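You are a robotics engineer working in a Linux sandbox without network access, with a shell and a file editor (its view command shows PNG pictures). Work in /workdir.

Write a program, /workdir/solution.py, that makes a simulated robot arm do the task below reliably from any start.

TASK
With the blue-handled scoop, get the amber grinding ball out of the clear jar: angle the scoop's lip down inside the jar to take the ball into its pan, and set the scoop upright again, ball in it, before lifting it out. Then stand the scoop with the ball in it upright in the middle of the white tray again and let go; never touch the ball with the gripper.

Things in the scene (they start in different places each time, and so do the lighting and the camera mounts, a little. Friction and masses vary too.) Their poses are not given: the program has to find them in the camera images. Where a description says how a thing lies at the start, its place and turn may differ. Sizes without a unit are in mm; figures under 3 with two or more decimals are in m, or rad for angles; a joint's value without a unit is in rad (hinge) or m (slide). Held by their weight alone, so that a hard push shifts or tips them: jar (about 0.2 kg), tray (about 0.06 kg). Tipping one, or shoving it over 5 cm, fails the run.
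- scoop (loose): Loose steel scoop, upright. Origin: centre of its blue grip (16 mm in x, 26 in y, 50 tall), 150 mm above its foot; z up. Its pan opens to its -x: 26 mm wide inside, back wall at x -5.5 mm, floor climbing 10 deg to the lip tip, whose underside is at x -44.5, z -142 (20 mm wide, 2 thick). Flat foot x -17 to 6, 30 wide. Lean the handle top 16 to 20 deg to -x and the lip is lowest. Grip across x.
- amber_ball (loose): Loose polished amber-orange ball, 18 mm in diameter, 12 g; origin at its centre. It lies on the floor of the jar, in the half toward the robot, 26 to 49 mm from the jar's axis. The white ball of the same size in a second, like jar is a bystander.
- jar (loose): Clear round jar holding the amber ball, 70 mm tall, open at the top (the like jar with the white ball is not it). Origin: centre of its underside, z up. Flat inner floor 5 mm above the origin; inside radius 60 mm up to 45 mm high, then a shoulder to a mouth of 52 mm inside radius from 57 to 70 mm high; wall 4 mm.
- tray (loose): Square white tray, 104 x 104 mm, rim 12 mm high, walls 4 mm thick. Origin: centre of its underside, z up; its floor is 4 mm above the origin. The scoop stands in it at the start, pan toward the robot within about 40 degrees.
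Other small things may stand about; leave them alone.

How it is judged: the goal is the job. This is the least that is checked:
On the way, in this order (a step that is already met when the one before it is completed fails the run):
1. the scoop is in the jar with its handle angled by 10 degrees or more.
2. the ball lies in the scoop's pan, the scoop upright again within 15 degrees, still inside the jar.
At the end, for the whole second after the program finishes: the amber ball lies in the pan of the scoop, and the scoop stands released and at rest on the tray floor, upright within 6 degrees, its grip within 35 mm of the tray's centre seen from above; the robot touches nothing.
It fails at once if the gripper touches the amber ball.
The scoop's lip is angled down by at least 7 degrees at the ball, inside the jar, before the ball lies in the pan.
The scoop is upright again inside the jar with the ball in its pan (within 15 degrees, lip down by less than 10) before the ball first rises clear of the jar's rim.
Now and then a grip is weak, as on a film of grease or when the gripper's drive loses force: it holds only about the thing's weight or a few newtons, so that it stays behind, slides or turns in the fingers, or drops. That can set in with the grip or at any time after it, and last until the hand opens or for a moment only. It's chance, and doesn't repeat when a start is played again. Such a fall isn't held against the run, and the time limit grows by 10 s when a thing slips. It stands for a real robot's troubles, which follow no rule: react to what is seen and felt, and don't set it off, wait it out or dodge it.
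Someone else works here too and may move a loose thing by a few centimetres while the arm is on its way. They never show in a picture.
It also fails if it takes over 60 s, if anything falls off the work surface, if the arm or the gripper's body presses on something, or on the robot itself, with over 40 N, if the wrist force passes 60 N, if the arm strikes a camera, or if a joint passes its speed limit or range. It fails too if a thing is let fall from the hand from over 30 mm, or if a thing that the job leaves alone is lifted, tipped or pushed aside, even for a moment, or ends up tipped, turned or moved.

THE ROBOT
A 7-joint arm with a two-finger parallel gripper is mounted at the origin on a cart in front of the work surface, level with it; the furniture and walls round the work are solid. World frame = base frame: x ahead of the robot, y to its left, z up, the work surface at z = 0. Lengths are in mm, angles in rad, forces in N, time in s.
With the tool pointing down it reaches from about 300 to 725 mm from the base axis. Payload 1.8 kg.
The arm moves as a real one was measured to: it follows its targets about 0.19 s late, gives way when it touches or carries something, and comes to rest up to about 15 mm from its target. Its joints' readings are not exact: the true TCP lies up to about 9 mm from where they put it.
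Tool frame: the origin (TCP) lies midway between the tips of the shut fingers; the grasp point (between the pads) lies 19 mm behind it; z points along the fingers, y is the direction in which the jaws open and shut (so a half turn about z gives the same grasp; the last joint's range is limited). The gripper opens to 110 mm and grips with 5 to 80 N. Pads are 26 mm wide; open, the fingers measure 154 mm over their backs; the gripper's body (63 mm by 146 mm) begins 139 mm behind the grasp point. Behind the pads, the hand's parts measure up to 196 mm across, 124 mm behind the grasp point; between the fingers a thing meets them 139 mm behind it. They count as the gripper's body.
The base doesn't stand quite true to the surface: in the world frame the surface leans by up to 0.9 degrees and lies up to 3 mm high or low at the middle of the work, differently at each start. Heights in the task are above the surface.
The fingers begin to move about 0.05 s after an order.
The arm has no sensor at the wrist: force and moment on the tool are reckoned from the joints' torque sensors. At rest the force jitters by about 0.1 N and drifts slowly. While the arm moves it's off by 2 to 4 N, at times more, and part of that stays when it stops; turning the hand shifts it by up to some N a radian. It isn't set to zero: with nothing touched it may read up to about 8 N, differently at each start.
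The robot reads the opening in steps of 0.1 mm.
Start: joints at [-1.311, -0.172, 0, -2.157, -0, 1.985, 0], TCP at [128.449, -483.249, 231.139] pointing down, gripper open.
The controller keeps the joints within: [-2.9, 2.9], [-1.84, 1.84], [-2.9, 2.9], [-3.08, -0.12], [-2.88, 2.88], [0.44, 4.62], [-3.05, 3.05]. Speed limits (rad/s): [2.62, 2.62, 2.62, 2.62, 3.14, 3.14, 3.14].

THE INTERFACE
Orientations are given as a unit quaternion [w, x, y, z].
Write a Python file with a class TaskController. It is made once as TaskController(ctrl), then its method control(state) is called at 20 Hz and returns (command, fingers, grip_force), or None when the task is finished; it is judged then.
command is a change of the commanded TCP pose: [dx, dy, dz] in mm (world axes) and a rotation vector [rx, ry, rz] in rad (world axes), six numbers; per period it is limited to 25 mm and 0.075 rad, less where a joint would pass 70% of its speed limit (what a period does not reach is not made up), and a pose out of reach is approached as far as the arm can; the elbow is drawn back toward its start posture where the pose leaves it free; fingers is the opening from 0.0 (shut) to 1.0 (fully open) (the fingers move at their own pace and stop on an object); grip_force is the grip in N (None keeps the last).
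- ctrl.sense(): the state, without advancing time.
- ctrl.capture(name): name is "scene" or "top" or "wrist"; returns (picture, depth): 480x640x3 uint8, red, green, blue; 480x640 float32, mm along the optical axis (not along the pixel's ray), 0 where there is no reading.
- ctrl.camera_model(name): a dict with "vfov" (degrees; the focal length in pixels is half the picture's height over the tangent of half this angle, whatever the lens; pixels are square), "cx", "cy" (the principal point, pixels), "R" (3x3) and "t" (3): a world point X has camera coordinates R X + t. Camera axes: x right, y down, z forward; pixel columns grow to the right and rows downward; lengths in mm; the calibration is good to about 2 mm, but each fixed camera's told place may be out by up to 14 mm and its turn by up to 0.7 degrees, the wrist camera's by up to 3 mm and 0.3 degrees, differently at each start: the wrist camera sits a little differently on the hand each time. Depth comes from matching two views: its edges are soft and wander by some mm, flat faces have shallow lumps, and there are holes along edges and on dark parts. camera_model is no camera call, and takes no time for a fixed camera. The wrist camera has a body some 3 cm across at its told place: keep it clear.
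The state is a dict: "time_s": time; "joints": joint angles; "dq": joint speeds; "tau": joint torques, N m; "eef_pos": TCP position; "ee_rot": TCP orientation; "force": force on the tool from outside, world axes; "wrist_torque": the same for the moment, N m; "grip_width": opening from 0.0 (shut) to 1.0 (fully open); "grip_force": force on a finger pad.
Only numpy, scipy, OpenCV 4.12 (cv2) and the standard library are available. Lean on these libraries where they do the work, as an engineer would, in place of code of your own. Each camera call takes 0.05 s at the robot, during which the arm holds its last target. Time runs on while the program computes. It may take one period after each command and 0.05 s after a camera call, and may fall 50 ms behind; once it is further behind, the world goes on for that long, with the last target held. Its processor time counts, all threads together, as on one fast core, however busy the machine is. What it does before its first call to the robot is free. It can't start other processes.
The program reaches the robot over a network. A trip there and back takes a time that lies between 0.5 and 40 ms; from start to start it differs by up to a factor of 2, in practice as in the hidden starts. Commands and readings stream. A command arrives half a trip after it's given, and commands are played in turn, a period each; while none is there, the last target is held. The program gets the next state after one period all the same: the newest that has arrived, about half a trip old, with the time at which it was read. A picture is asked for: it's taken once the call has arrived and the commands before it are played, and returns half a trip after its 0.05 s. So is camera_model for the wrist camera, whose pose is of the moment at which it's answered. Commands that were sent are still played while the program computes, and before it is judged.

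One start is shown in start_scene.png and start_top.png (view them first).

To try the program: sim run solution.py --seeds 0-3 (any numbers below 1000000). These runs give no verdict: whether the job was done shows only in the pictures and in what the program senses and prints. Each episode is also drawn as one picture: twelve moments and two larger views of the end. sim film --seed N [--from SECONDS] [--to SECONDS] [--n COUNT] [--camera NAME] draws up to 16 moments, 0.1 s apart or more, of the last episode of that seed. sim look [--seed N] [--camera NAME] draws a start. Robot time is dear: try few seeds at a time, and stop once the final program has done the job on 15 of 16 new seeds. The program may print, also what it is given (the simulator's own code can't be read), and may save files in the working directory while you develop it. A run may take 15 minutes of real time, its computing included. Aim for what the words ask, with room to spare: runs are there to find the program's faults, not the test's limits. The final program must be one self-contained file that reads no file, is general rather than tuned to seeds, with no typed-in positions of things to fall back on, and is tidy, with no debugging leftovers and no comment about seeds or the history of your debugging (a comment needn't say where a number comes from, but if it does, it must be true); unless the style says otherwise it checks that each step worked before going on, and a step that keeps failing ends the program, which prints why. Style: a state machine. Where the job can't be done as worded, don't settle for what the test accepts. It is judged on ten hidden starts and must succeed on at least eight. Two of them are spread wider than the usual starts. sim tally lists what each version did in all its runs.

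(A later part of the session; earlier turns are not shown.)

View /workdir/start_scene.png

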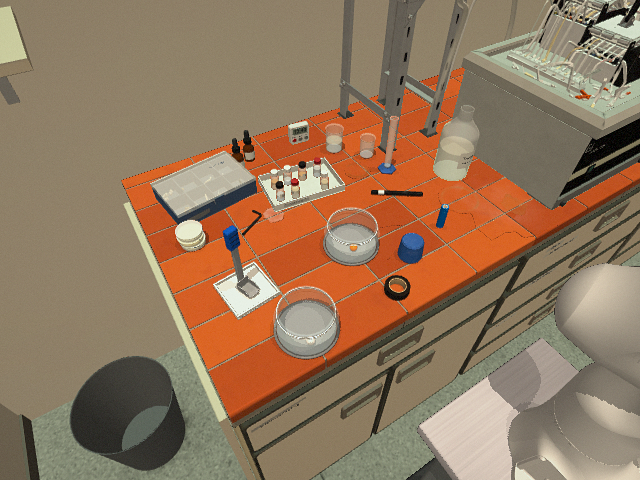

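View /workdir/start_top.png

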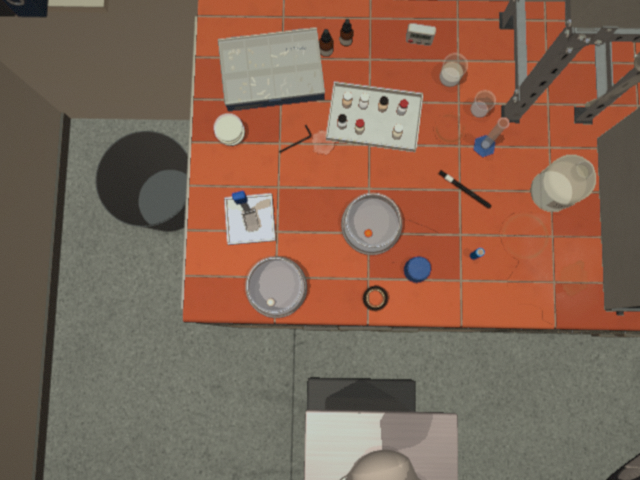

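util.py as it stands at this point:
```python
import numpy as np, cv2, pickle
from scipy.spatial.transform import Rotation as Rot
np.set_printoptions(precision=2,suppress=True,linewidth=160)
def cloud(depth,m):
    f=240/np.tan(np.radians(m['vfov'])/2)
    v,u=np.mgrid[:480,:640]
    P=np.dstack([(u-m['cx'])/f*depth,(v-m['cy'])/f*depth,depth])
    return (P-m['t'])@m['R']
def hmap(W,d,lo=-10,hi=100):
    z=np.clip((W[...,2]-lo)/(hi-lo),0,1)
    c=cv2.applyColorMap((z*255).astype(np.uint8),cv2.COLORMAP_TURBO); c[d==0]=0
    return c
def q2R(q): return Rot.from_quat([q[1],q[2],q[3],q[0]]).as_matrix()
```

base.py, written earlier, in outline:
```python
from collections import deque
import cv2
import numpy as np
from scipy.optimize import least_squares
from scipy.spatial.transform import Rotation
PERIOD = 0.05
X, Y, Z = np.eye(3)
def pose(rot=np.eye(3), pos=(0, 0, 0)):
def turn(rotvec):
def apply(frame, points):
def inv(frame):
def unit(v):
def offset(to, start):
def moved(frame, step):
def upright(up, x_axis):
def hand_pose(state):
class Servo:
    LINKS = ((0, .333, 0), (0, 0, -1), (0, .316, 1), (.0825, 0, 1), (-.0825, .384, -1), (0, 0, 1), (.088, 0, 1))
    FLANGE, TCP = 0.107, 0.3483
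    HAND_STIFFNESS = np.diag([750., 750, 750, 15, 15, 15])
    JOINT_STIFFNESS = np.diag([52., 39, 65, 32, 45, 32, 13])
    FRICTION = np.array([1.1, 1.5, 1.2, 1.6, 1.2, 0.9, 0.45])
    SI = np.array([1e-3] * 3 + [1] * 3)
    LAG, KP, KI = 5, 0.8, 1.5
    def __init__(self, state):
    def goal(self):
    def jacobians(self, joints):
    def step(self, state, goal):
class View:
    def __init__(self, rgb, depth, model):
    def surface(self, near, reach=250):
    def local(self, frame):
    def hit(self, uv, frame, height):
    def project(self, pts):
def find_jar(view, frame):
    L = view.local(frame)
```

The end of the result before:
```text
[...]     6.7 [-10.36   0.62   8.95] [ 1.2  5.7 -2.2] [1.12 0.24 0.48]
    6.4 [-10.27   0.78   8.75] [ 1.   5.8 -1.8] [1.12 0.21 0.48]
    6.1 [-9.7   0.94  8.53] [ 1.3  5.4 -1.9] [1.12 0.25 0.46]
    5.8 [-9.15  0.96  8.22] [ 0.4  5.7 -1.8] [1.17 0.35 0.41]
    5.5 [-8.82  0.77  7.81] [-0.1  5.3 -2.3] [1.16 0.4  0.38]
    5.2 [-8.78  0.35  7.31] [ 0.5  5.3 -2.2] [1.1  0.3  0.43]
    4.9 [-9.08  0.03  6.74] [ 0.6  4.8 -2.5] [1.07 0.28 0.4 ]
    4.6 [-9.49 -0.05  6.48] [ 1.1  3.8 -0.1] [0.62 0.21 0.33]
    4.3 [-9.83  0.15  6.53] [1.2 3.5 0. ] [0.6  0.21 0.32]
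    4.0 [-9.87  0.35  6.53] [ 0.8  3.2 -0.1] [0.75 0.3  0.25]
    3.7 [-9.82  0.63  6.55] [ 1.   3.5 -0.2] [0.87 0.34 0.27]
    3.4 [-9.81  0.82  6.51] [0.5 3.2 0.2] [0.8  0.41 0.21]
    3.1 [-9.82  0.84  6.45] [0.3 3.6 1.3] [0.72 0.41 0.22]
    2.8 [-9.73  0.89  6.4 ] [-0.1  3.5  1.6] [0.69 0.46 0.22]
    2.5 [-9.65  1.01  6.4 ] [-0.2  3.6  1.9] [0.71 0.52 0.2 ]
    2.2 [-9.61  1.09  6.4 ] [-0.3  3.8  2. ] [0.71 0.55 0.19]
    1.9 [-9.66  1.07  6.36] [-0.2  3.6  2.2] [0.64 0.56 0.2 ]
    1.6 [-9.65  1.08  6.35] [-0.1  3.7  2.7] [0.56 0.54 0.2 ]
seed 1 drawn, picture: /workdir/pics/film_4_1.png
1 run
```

View /workdir/pics/film_4_1.png

```bash
cd /workdir; python3 -c "
from util import *
from base import *
log,pics=pickle.load(open('d/p2.pkl','rb'))
T=[]
for n,(im,d),m,st,tag in pics[1:]:
    c=cv2.resize(im[150:390,170:410,::-1],None,fx=2,fy=2,interpolation=cv2.INTER_CUBIC).copy();cv2.putText(c,tag,(5,20),0,.7,(0,255,0),2);T.append(c)
while len(T)%4:T.append(T[0]*0)
cv2.imwrite('m.png',np.vstack([np.hstack(T[i:i+4]) for i in range(0,len(T),4)]))
for i,(st,p,R,tag,ref) in enumerate(log):
    if i%4==0:
        e=offset(hand_pose(st),ref);print(tag,'%.2f'%st['time_s'],e[:3],np.degrees(e[3:]),st['force'],'%.1f %.1f'%(st['grip_width']*110,st['grip_force']))
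"
```

View /workdir/m.png

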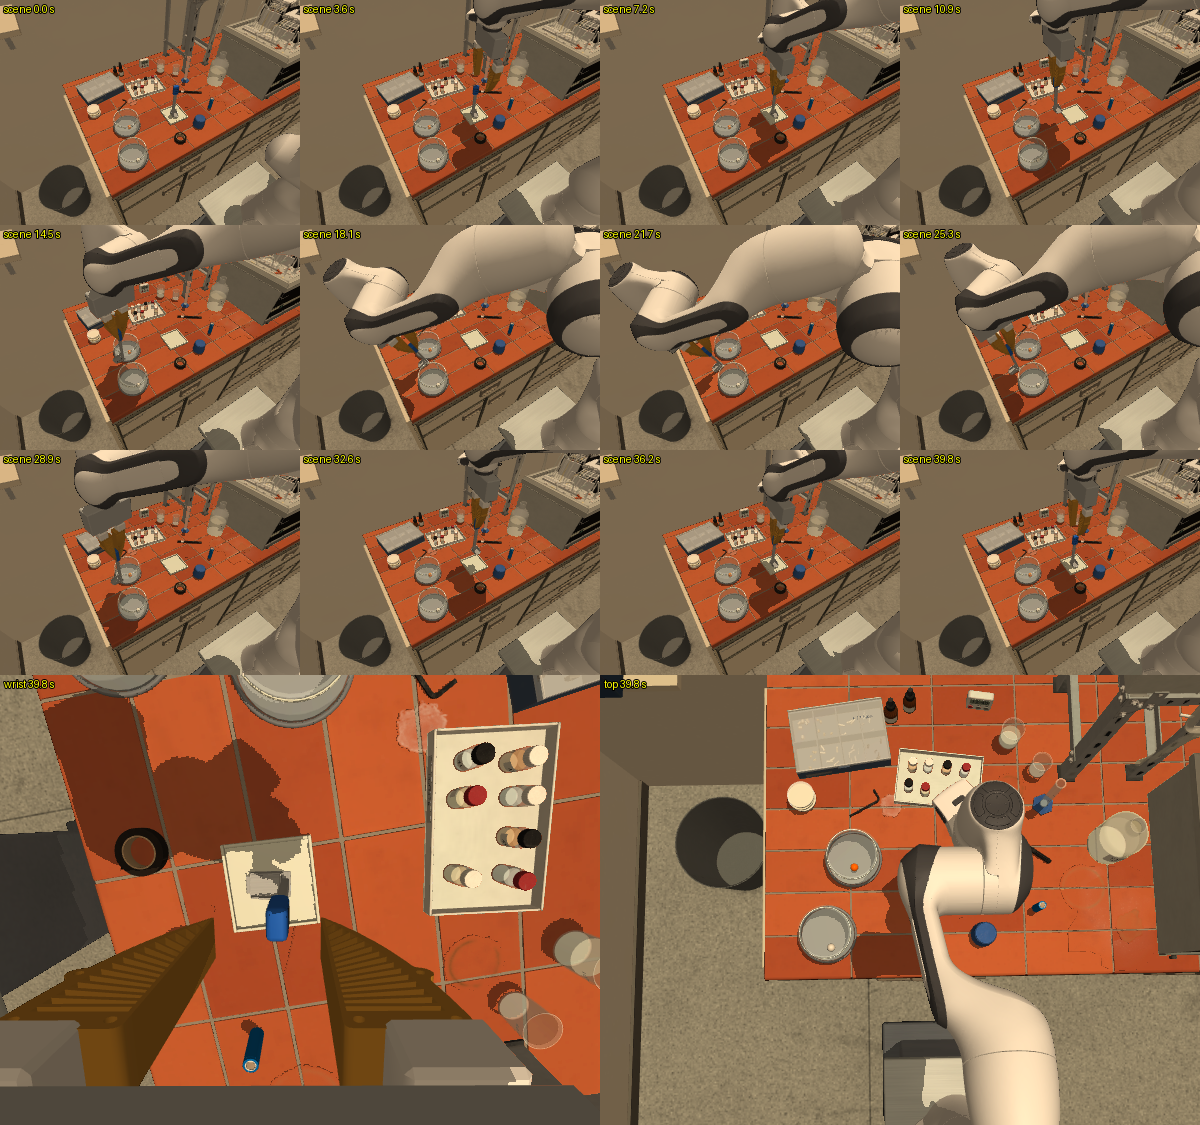

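```text
go 0.07 [-0.01  0.    0.  ] [ 0.  0. -0.] [-0.11 -3.37 -1.01] 109.9 0.0
go 0.27 [ 0.29  0.08 -0.01] [-0.    0.    0.05] [-0.86 -3.01 -1.11] 109.9 0.0
go 0.47 [ 0.71 -4.44 -2.19] [0.03 0.07 0.08] [-0.55 -3.83 -0.67] 109.9 0.0
go 0.67 [ 3.33 -6.62 -3.16] [ 0.45 -0.05 -0.49] [ 0.51 -3.27 -2.2 ] 109.9 0.0
go 0.87 [ 5.9  -4.31  0.54] [ 0.33  0.01 -0.53] [ 0.28 -2.34 -1.48] 109.9 0.0
go 1.07 [ 4.57 -1.55  1.19] [-0.02 -0.01 -0.66] [ 1.62 -1.93 -1.74] 109.9 0.0
go 1.27 [ 2.12 -0.59 -1.11] [-0.12 -0.09 -0.79] [ 0.96 -0.9  -1.21] 109.9 0.0
go 1.47 [ 0.34  0.82 -2.77] [-0.22 -0.12 -0.75] [ 2.49  0.1  -2.03] 109.9 0.0
go 1.67 [-0.67  1.66  2.65] [-0.32 -0.29 -0.63] [ 1.7   1.42 -1.76] 109.9 0.0
go 1.87 [1.98 0.9  0.74] [-0.   -0.25 -0.4 ] [ 1.76  2.21 -0.46] 109.9 0.0
go 2.07 [ 4.66  3.9  -3.78] [0.54 0.14 0.17] [ 2.23  1.62 -1.86] 109.9 0.0
go 2.27 [ 0.94 -1.43 -0.35] [-0.4   0.3   0.31] [ 1.28  2.26 -1.8 ] 109.9 0.0
go 2.47 [ 0.12 -1.69  3.54] [-0.23 -0.42 -0.63] [-0.42  1.05 -0.89] 109.9 0.0
go 2.67 [-0.32  2.83  0.22] [ 0.07 -0.09 -0.57] [-0.18  2.61 -1.02] 109.9 0.0
go 2.87 [-1.39 -1.26 -0.46] [-0.47  0.31 -0.7 ] [-0.39  3.22 -0.24] 109.9 0.0
go 3.07 [ 0.05 -0.13  1.87] [-0.08 -0.2  -0.91] [-1.69  4.55  0.21] 109.9 0.0
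go 3.27 [-2.07  0.54  1.35] [-0.27 -0.   -0.82] [-3.11  4.16 -0.09] 109.9 0.0
go 3.47 [-1.56  0.36 -0.04] [-0.22  0.02 -0.76] [-2.25  4.47 -0.56] 109.9 0.0
go 3.67 [-0.55  0.67 -0.06] [-0.07  0.05 -0.62] [-3.69  4.63 -0.19] 109.9 0.0
go 3.87 [-0.09  1.75 -0.34] [-0.08  0.11 -0.35] [-4.48  4.81 -0.58] 109.9 0.0
go 4.07 [ 0.69  2.15 -1.39] [0.09 0.21 0.05] [-4.11  5.91 -1.22] 109.9 0.0
go 4.27 [ 0.81 -2.64 -0.58] [0.09 0.12 0.06] [-4.44  5.07 -1.55] 109.9 0.0
grasp 4.58 [0.19 3.6  0.1 ] [0.08 0.07 0.17] [-4.14  4.38 -1.44] 109.9 0.0
grasp 4.78 [ 0.03  2.97 -0.12] [0.09 0.09 0.09] [-4.34  5.89 -0.76] 78.8 0.0
grasp 4.98 [-0.41 -6.29  2.3 ] [-0.13 -0.16 -0.13] [-4.55  3.42 -0.19] 66.2 0.0
grasp 5.18 [-1.42 -1.59  1.74] [-0.01 -0.03  0.62] [-4.27  5.58  0.76] 66.1 0.0
grasp 5.38 [ 0.7   2.51 -2.68] [0.01 0.15 0.32] [-3.33  5.62  0.04] 66.1 0.0
grasp 5.58 [ 3.18 -2.95 -0.53] [ 0.02 -0.26 -0.59] [-3.81  4.74  0.35] 66.1 0.0
grasp 5.78 [ 1.26 -0.99  3.83] [-0.01 -0.32 -0.08] [-3.09  3.28  0.66] 66.1 0.0
grasp 5.98 [0.17 2.99 0.55] [-0.1  -0.2   0.23] [-5.59  5.29 -0.46] 66.1 0.0
grasp 6.18 [ 0.64 -3.17 -2.61] [ 0.02 -0.02 -0.48] [-4.13  4.58 -1.47] 66.1 0.0
grasp 6.38 [ 0.85 -1.39 -1.14] [ 0.06  0.03 -0.31] [-4.04  3.9  -0.59] 65.9 0.0
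grasp 6.58 [1.46 5.95 0.16] [ 0.04 -0.1   0.45] [-1.94  5.81 -1.44] 66.1 0.0
grasp 6.90 [ 0.8  -6.28  0.05] [-0.08 -0.07 -0.44] [-2.43  5.84 -1.49] 66.1 0.0
grasp 7.10 [ 0.73 -2.21 -0.14] [-0.08 -0.04  0.  ] [-3.14  3.73 -1.  ] 33.9 0.0
grasp 7.30 [ 0.79  4.21 -0.18] [-0.08 -0.04  0.55] [-3.92  4.44 -1.72] 14.4 49.2
grasp 7.50 [ 0.63 -1.89 -0.19] [-0.1  -0.04 -0.1 ] [-5.02  5.93  0.35] 14.4 49.2
grasp 7.70 [ 0.59 -3.55 -0.18] [-0.11 -0.04 -0.29] [-3.17  5.19 -1.14] 14.4 49.2
lift 8.02 [ 0.73  2.34 -0.18] [-0.1  -0.04  0.3 ] [-2.3   4.06 -0.42] 14.4 49.2
lift 8.22 [ 0.65 -0.54 -0.18] [-0.09 -0.04 -0.03] [-2.94  5.75 -0.45] 14.4 49.2
lift 8.42 [-1.84 -1.33 -4.62] [-0.06  0.44 -0.16] [-3.35  5.19 -3.6 ] 14.4 49.2
lift 8.62 [-0.64  1.15 -5.06] [0.05 0.42 0.02] [-3.87  5.69 -3.98] 14.4 49.2
lift 8.82 [ 0.2   0.33 -0.21] [-0.07  0.12 -0.02] [-3.51  4.62 -2.13] 14.4 49.2
lift 9.02 [-1.62 -1.   -0.2 ] [-0.08  0.12 -0.05] [-2.87  3.66 -3.55] 14.4 49.2
lift 9.22 [-1.15  0.46 -1.95] [-0.06  0.14  0.03] [-3.34  5.09 -1.96] 14.4 49.2
lift 9.42 [0.66 0.42 0.47] [-0.08  0.    0.  ] [-3.66  5.49 -2.94] 14.4 49.2
lift 9.62 [ 0.41 -1.94  0.38] [-0.08  0.03 -0.24] [-2.68  5.98 -1.52] 14.1 37.3
jar 9.93 [-1.5   1.76 -1.88] [-0.08  0.3   0.14] [-4.47  4.64 -2.14] 13.7 50.0
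jar 10.13 [-1.44 -0.29 -1.67] [-0.09  0.28  0.04] [-3.67  3.4  -2.04] 13.7 50.0
jar 10.33 [-1.4  -3.58 -1.21] [ 0.02  0.24 -0.2 ] [-3.31  3.19 -2.46] 13.7 50.0
jar 10.53 [-1.64 -0.24  0.14] [ 0.05  0.09 -0.06] [-4.32  5.   -3.  ] 13.7 50.0
jar 10.73 [-0.69  0.89  1.27] [-0.04 -0.12  0.01] [-2.39  3.79 -1.76] 13.7 50.0
jar 10.93 [-0.68 -2.11 -0.66] [-0.02 -0.04 -0.1 ] [-3.56  3.14 -3.13] 13.7 50.0
jar 11.13 [-1.77 -0.86 -0.77] [ 0.01  0.05 -0.04] [-3.56  3.3  -3.46] 13.7 50.0
jar 11.33 [-3.01  1.88  0.92] [0.13 0.05 0.05] [-3.32  4.71 -1.15] 13.7 50.0
jar 11.53 [-2.23 -0.6   0.24] [-0.   -0.02  0.  ] [-3.36  3.27 -2.1 ] 13.7 50.0
jar 11.73 [-1.61 -0.61 -1.  ] [ 0.01  0.08 -0.02] [-3.05  4.35 -3.71] 13.7 50.0
jar 11.93 [-1.25  2.76 -0.46] [0.12 0.05 0.06] [-3.55  3.8  -2.07] 13.7 50.0
jar 12.13 [ 0.07  2.51 -0.17] [ 0.15 -0.03 -0.02] [-4.08  3.96 -2.42] 13.7 50.0
enter 12.45 [ 2.07 -2.09 -0.4 ] [ 0.01 -0.07 -0.21] [-4.17  3.96 -0.7 ] 13.7 50.0
enter 12.65 [-0.36  3.32 -0.45] [-0.02 -0.08 -0.15] [-4.61  6.01 -0.56] 13.7 50.0
enter 12.85 [ 0.12 -2.41  0.4 ] [-0.18 -0.01  1.73] [-2.34  6.08 -2.17] 13.7 50.0
enter 13.05 [ 4.52 -7.33  2.3 ] [-0.17  0.11 13.23] [-1.89  5.31 -1.51] 13.7 50.0
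enter 13.25 [11.24 -8.5   1.36] [-0.02  0.19 23.87] [ 1.67  5.77 -1.16] 13.7 50.0
enter 13.45 [ 8.48 -5.22 -0.72] [ 0.01  0.09 19.32] [ 1.41  4.53 -0.76] 13.7 50.0
enter 13.77 [-7.61  8.29 -0.02] [-0.06 -0.16  0.24] [ 2.55  4.21 -4.25] 13.7 50.0
enter 13.97 [-0.27 -2.21  1.72] [-0.15 -0.28 -1.19] [ 0.53  4.52 -1.69] 13.7 50.0
enter 14.17 [ 4.07 -6.02  2.52] [ 0.04 -0.16 -0.13] [ 2.14  3.08 -0.29] 13.7 50.0
enter 14.37 [ 2.52  3.31 11.84] [ 0.28 -0.6  -0.29] [-0.38  5.12  0.3 ] 13.7 50.0
enter 14.57 [-2.31  2.24  2.49] [ 0.03 -0.08 -0.36] [ 1.54  4.8  -1.77] 13.7 50.0
enter 14.77 [-2.5  -2.03 -6.58] [-0.26  0.41 -0.22] [ 1.03  3.23 -2.66] 13.7 50.0
enter 14.97 [ 0.02 -1.62 -0.62] [ 0.03  0.2  -0.36] [ 0.98  2.37 -2.41] 13.7 50.0
enter 15.17 [-1.13 -0.4   5.94] [ 0.2  -0.08 -0.22] [ 1.38  1.6  -1.44] 13.7 50.0
enter 15.37 [-3.72 -1.11 -0.08] [ 0.11  0.22 -0.18] [ 2.13  2.72 -0.58] 13.7 50.0
enter 15.57 [-3.01 -1.02 -2.65] [ 0.11  0.41 -0.2 ] [ 1.2   2.98 -3.68] 13.7 50.0
enter 15.77 [-2.96  0.83  1.91] [ 0.25  0.23 -0.22] [ 0.61  4.67 -3.18] 13.7 50.0
enter 15.97 [-3.13  0.78  1.47] [ 0.22  0.11 -0.28] [-0.32  3.86 -1.95] 13.7 50.0
enter 16.17 [-1.68  0.13 -2.57] [ 0.01  0.17 -0.33] [ 0.28  3.81 -2.36] 13.7 50.0
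enter 16.37 [ 0.6   1.3  -2.12] [-0.05 -0.02 -0.21] [-0.55  3.31 -3.16] 13.7 50.0
touch 16.68 [ 0.98 -0.86  1.72] [ 0.03 -0.18 -0.19] [-0.3   4.82 -2.34] 13.7 50.0
touch 16.88 [ 0.33 -1.18  1.08] [-0.08 -0.14 -0.16] [ 0.31  4.27 -2.79] 13.7 50.0
touch 17.08 [ 0.34 -1.01  1.76] [-0.12 -0.17 -0.15] [ 0.19  4.15 -2.45] 13.7 50.0
touch 17.28 [ 0.99 -0.15  1.24] [ 0.08 -0.19 -0.25] [ 0.28  4.65 -1.61] 13.7 50.0
touch 17.48 [ 0.34 -0.69  0.57] [-0.12 -0.14 -0.16] [ 1.3   4.71 -2.29] 13.7 50.0
touch 17.68 [ 0.11 -0.4   0.83] [-0.08 -0.13 -0.08] [ 0.87  4.5  -2.96] 13.7 50.0
touch 17.88 [ 0.79 -0.45  1.24] [ 0.15 -0.08 -0.24] [ 1.32  5.45 -1.91] 13.7 50.0
touch 18.08 [ 0.04 -0.6   0.66] [-0.13 -0.07 -0.13] [ 0.59  4.78 -2.49] 13.7 50.0
touch 18.28 [0.25 0.2  1.67] [-0.11 -0.17 -0.04] [ 1.    3.5  -0.22] 13.7 50.0
touch 18.48 [ 0.76 -0.19  2.71] [ 0.03 -0.12 -0.12] [-0.18  3.56  1.86] 13.7 50.0
hold 18.68 [ 0.69 -0.04  3.84] [-0.01 -0.16 -0.08] [0.07 3.51 3.22] 13.7 50.0
hold 18.88 [0.39 0.07 2.45] [-0.08 -0.12  0.08] [0.79 2.55 1.23] 13.7 50.0
hold 19.08 [ 0.75 -0.38  0.01] [ 0.02 -0.04  0.05] [0.44 2.65 1.92] 13.7 50.0
hold 19.28 [ 0.72 -0.16  0.26] [-0.04 -0.1   0.09] [ 1.05  2.23 -1.84] 13.7 50.0
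sweep 19.60 [ 0.48 -0.13  0.14] [ 0.02 -0.06 -0.01] [ 1.64  2.52 -0.59] 13.7 50.0
sweep 19.80 [ 0.53 -0.54  0.17] [-0.02 -0.09  0.03] [ 1.42  1.41 -1.15] 13.7 50.0
sweep 20.00 [ 0.47 -1.39  0.21] [-0.16  0.    0.08] [ 1.85  1.64 -1.45] 13.7 50.0
sweep 20.20 [-0.1  -0.05  0.31] [ 0.05  0.08 -0.05] [ 1.17  2.71 -0.81] 13.7 50.0
sweep 20.40 [-0.17 -0.28  0.42] [-0.08 -0.01  0.05] [ 1.62  3.09 -2.08] 13.7 50.0
sweep 20.60 [ 0.03 -0.97  0.52] [-0.14 -0.02  0.02] [ 1.84  1.46 -0.13] 13.7 50.0
sweep 20.80 [ 0.29 -0.57  0.62] [ 0.03  0.03 -0.03] [1.25 0.97 0.42] 13.7 50.0
sweep 21.00 [ 0.37 -0.21  0.69] [-0.08 -0.04  0.08] [ 1.86  2.29 -0.25] 13.7 50.0
sweep 21.20 [ 0.75 -0.22  0.74] [-0.07 -0.11  0.16] [ 2.07  1.72 -0.68] 13.7 50.0
sweep 21.52 [ 0.73 -0.51  0.65] [-0.01 -0.06  0.05] [1.51 2.24 1.3 ] 13.7 50.0
sweep 21.72 [ 0.69 -0.49  0.66] [-0.02 -0.07  0.06] [1.51 2.02 0.51] 13.7 50.0
sweep 21.92 [ 0.84 -1.16  0.75] [-0.07 -0.09  0.11] [1.25 1.79 0.18] 13.7 50.0
sweep 22.12 [ 0.25 -0.64  0.78] [-0.04  0.01 -0.07] [ 1.81  2.16 -0.21] 13.7 50.0
sweep 22.32 [ 0.22 -0.09  0.84] [-0.07 -0.05  0.02] [1.7  1.97 0.7 ] 13.7 50.0
sweep 22.52 [ 0.34 -0.71  0.91] [-0.12 -0.07  0.06] [1.45 2.15 1.46] 13.7 50.0
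sweep 22.72 [ 0.33 -0.7   0.97] [ 0.03  0.02 -0.06] [1.34 3.29 0.64] 13.7 50.0
sweep 22.92 [ 0.68 -0.28  1.01] [-0.04 -0.07  0.09] [2.09 3.4  1.92] 13.7 50.0
sweep 23.12 [ 0.7  -0.17  1.03] [-0.04 -0.13  0.17] [1.26 4.06 2.34] 13.7 50.0
sweep 23.32 [ 0.7  -0.42  0.94] [ 0.01 -0.09  0.07] [1.46 4.16 3.47] 13.7 50.0
right 23.71 [ 0.68 -0.38  0.96] [ 0.01 -0.1   0.07] [1.7  4.18 3.13] 13.7 50.0
right 23.91 [ 0.59 -0.29  0.9 ] [ 0.   -0.08  0.05] [1.82 4.02 3.56] 13.7 50.0
right 24.11 [0.07 1.02 0.53] [0.   0.02 0.01] [1.51 3.35 2.64] 13.7 50.0
right 24.31 [ 0.14  1.55 -0.3 ] [-0.02  0.09  0.08] [0.53 3.98 2.3 ] 13.7 50.0
right 24.51 [ 0.33  1.31 -1.46] [ 0.06  0.17 -0.01] [1.23 4.8  0.43] 13.7 50.0
right 24.71 [ 0.23  1.55 -2.49] [ 0.05  0.19 -0.03] [0.99 5.13 0.59] 13.7 50.0
right 24.91 [ 0.08  2.02 -3.01] [ 0.05  0.17 -0.02] [ 1.89  3.96 -0.57] 13.7 50.0
right 25.11 [ 0.15  1.61 -3.59] [ 0.11  0.23 -0.06] [ 2.28  5.35 -1.29] 13.7 50.0
right 25.31 [ 0.02  1.11 -4.2 ] [ 0.09  0.24 -0.08] [ 1.96  4.99 -1.69] 13.7 50.0
right 25.51 [-0.13  0.95 -4.44] [ 0.04  0.19 -0.07] [ 1.62  4.66 -3.01] 13.7 50.0
right 25.71 [-0.31  0.5  -3.32] [ 0.05  0.18 -0.06] [ 2.98  5.3  -2.83] 13.7 50.0
right 25.91 [-0.39 -0.04 -2.37] [ 0.07  0.13 -0.05] [ 0.79  5.28 -3.18] 13.7 50.0
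right 26.11 [-0.99 -0.06 -2.51] [ 0.05  0.13 -0.03] [ 1.85  2.78 -3.29] 13.7 50.0
right 26.31 [-1.25 -0.24 -2.07] [-0.02  0.15 -0.03] [ 1.99  3.3  -3.1 ] 13.7 50.0
right 26.51 [-1.31  0.33 -1.83] [-0.01  0.14  0.01] [ 1.59  3.31 -3.55] 13.7 50.0
right 26.82 [-1.42  0.65 -1.8 ] [0.02 0.15 0.02] [ 1.87  2.7  -2.6 ] 13.7 50.0
right 27.02 [-0.79 -0.14 -1.78] [ 0.04  0.15 -0.09] [ 1.6   3.27 -3.46] 13.7 50.0
right 27.23 [-0.2   1.3  -1.27] [ 0.13  0.09 -0.03] [ 1.43  3.25 -3.74] 13.7 50.0
right 27.43 [ 0.02  0.82 -0.78] [ 0.18  0.08 -0.05] [ 1.55  4.94 -2.58] 13.7 50.0
right 27.62 [ 0.03 -0.33 -0.88] [ 0.09  0.05 -0.05] [ 1.33  3.79 -2.26] 13.7 50.0
right 27.82 [-0.24  0.2  -0.72] [ 0.12  0.03 -0.04] [ 1.4   4.27 -1.78] 13.7 50.0
right 28.02 [-0.1   0.43 -0.58] [ 0.11  0.01 -0.05] [ 1.76  4.49 -2.79] 13.7 50.0
right 28.23 [-1.35  0.74 -3.36] [-0.17  0.28  0.19] [ 2.96  2.82 -5.29] 13.7 50.0
right 28.43 [-0.14  1.05 -2.44] [-0.04  0.15  0.15] [ 0.84  2.24 -3.25] 13.7 50.0
right 28.62 [-0.49  0.1   0.48] [0.07 0.11 0.07] [ 1.5   2.89 -3.42] 13.7 50.0
right 28.82 [-1.6   0.91  0.09] [0.01 0.06 0.14] [ 1.31  3.31 -3.32] 13.7 50.0
right 29.02 [-0.76  1.26 -0.7 ] [0.05 0.05 0.11] [ 1.98  4.57 -2.29] 13.7 50.0
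right 29.23 [1.23 0.02 0.87] [ 0.11 -0.03 -0.08] [ 2.26  4.26 -3.13] 13.7 50.0
back 29.54 [-1.62  2.01 -1.09] [0.06 0.21 0.2 ] [ 2.6   3.6  -1.51] 13.7 50.0
back 29.74 [-0.91  0.59 -0.97] [-0.01  0.17  0.1 ] [ 1.24  3.64 -2.66] 13.7 50.0
back 29.94 [ 1.66 -0.04  0.42] [ 0.14 -0.09 -0.23] [ 0.53  4.73 -2.01] 13.7 50.0
back 30.14 [ 0.9   1.85 -0.07] [ 0.13  0.01 -0.37] [ 0.96  5.39 -2.72] 13.7 50.0
back 30.34 [ 0.85  2.66 -0.58] [ 0.14  0.06 -0.49] [ 0.73  5.41 -1.86] 13.7 50.0
back 30.54 [ 2.51 -0.07  0.21] [ 0.05 -0.1  -0.67] [ 0.23  4.4  -2.44] 13.7 50.0
back 30.74 [1.27 0.18 0.47] [ 0.1  -0.01 -0.74] [ 0.47  6.1  -2.75] 13.7 50.0
back 30.94 [0.89 0.95 0.04] [ 0.02 -0.1  -0.71] [-0.97  6.4  -1.62] 13.7 50.0
back 31.14 [ 0.59 -0.88  0.  ] [-0.04 -0.06 -0.76] [-1.74  5.81 -2.14] 13.7 50.0
back 31.34 [-0.31 -0.87  0.35] [ 0.08  0.01 -0.75] [-1.75  4.62 -2.1 ] 13.7 50.0
back 31.54 [-1.34  0.09  0.24] [ 0.03  0.06 -0.62] [-2.27  5.23 -2.25] 13.7 50.0
back 31.74 [-1.66 -0.21 -0.12] [ 0.02  0.1  -0.52] [-3.07  5.26 -2.38] 13.7 50.0
back 31.94 [-1.38 -0.64  0.58] [ 0.05  0.01 -0.38] [-2.96  6.95 -2.85] 13.7 50.0
back 32.14 [-0.34 -1.11  0.8 ] [ 0.03 -0.05 -0.17] [-3.72  5.21 -2.51] 13.7 50.0
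back 32.34 [-0.42  0.67  0.23] [0.03 0.02 0.24] [-3.95  5.32 -2.2 ] 13.7 50.0
back 32.66 [-0.42  1.06  0.21] [0.03 0.02 0.09] [-3.77  5.48 -1.8 ] 13.7 50.0
back 32.86 [ 0.48 -1.94  1.51] [ 0.04 -0.21 -0.2 ] [-3.49  4.34 -0.72] 13.7 50.0
back 33.06 [0.48 1.49 2.39] [ 0.01 -0.27  0.19] [-4.38  4.74 -0.17] 13.7 50.0
back 33.26 [0.2  1.17 0.4 ] [-0.09 -0.1   0.23] [-2.9   6.12 -0.69] 13.7 50.0
back 33.46 [ 0.27 -3.19 -0.5 ] [-0.08 -0.08 -0.27] [-3.92  4.44 -1.78] 13.7 50.0
back 33.66 [-0.34  1.17  0.1 ] [-0.07 -0.06  0.17] [-3.34  4.16 -2.6 ] 13.7 50.0
back 33.86 [-0.96  2.55 -0.91] [-0.09  0.03  0.34] [-3.3   6.54 -3.18] 13.7 50.0
back 34.06 [-0.98 -4.5  -1.45] [-0.1   0.09 -0.38] [-2.11  4.56 -2.45] 13.7 50.0
set 34.38 [1.13 4.28 0.23] [-0.01 -0.12  0.49] [-3.8   4.2  -1.41] 13.7 50.0
set 34.58 [ 0.9  -0.11  0.46] [-0.01 -0.11  0.04] [-3.56  5.69 -0.62] 13.7 50.0
set 34.77 [-0.74 -5.37  0.43] [-0.    0.06 -0.5 ] [-3.27  4.01 -2.55] 13.7 50.0
set 34.98 [-0.55  3.23  0.59] [ 0.07 -0.06  0.37] [-3.43  3.87 -0.8 ] 13.7 50.0
set 35.17 [-0.09  2.77  0.77] [ 0.07 -0.04  0.32] [-3.58  6.11 -0.44] 13.7 50.0
set 35.38 [ 1.05 -4.    2.96] [ 0.06 -0.22 -0.36] [-4.52  5.03  2.14] 13.7 50.0
set 35.58 [ 1.56 -0.5   5.03] [ 0.07 -0.3   0.02] [-4.21  3.18  2.31] 13.7 50.0
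set 35.77 [1.88 0.62 6.39] [ 0.03 -0.36  0.16] [-4.36  4.02  5.93] 13.7 50.0
set 35.98 [ 1.9  -0.11  6.71] [ 0.03 -0.37  0.04] [-4.16  5.57  6.97] 13.7 50.0
set 36.29 [1.63 0.19 5.52] [ 0.04 -0.35  0.07] [-3.89  5.93  1.47] 27.8 0.0
set 36.49 [-3.75  0.04 -7.2 ] [0.02 0.53 0.07] [-3.47  4.26 -2.51] 65.1 0.0
set 36.69 [-0.96  0.4  -6.02] [0.03 0.33 0.11] [-2.97  3.81 -1.24] 65.9 0.0
set 36.89 [2.98 0.31 0.31] [ 0.05 -0.3   0.08] [-4.39  3.88 -1.18] 65.9 0.0
set 37.09 [-0.28 -0.03 -0.59] [0.07 0.02 0.01] [-3.16  4.24 -0.3 ] 66.1 0.0
set 37.29 [-2.22  0.92 -5.9 ] [0.09 0.5  0.09] [-2.2   4.88 -2.31] 65.9 0.0
set 37.49 [ 0.51  1.02 -5.27] [0.07 0.35 0.09] [-3.2   5.34 -2.53] 65.9 0.0
set 37.69 [ 0.13 -0.07 -0.23] [ 0.08  0.11 -0.06] [-3.3   4.74 -1.84] 65.9 0.0
set 37.89 [-1.42  1.05  0.1 ] [0.11 0.02 0.01] [-3.11  6.24 -0.47] 66.1 0.0
set 38.09 [-0.53  1.39 -0.68] [ 0.11 -0.01  0.03] [-2.74  5.2  -1.82] 66.1 0.0
```

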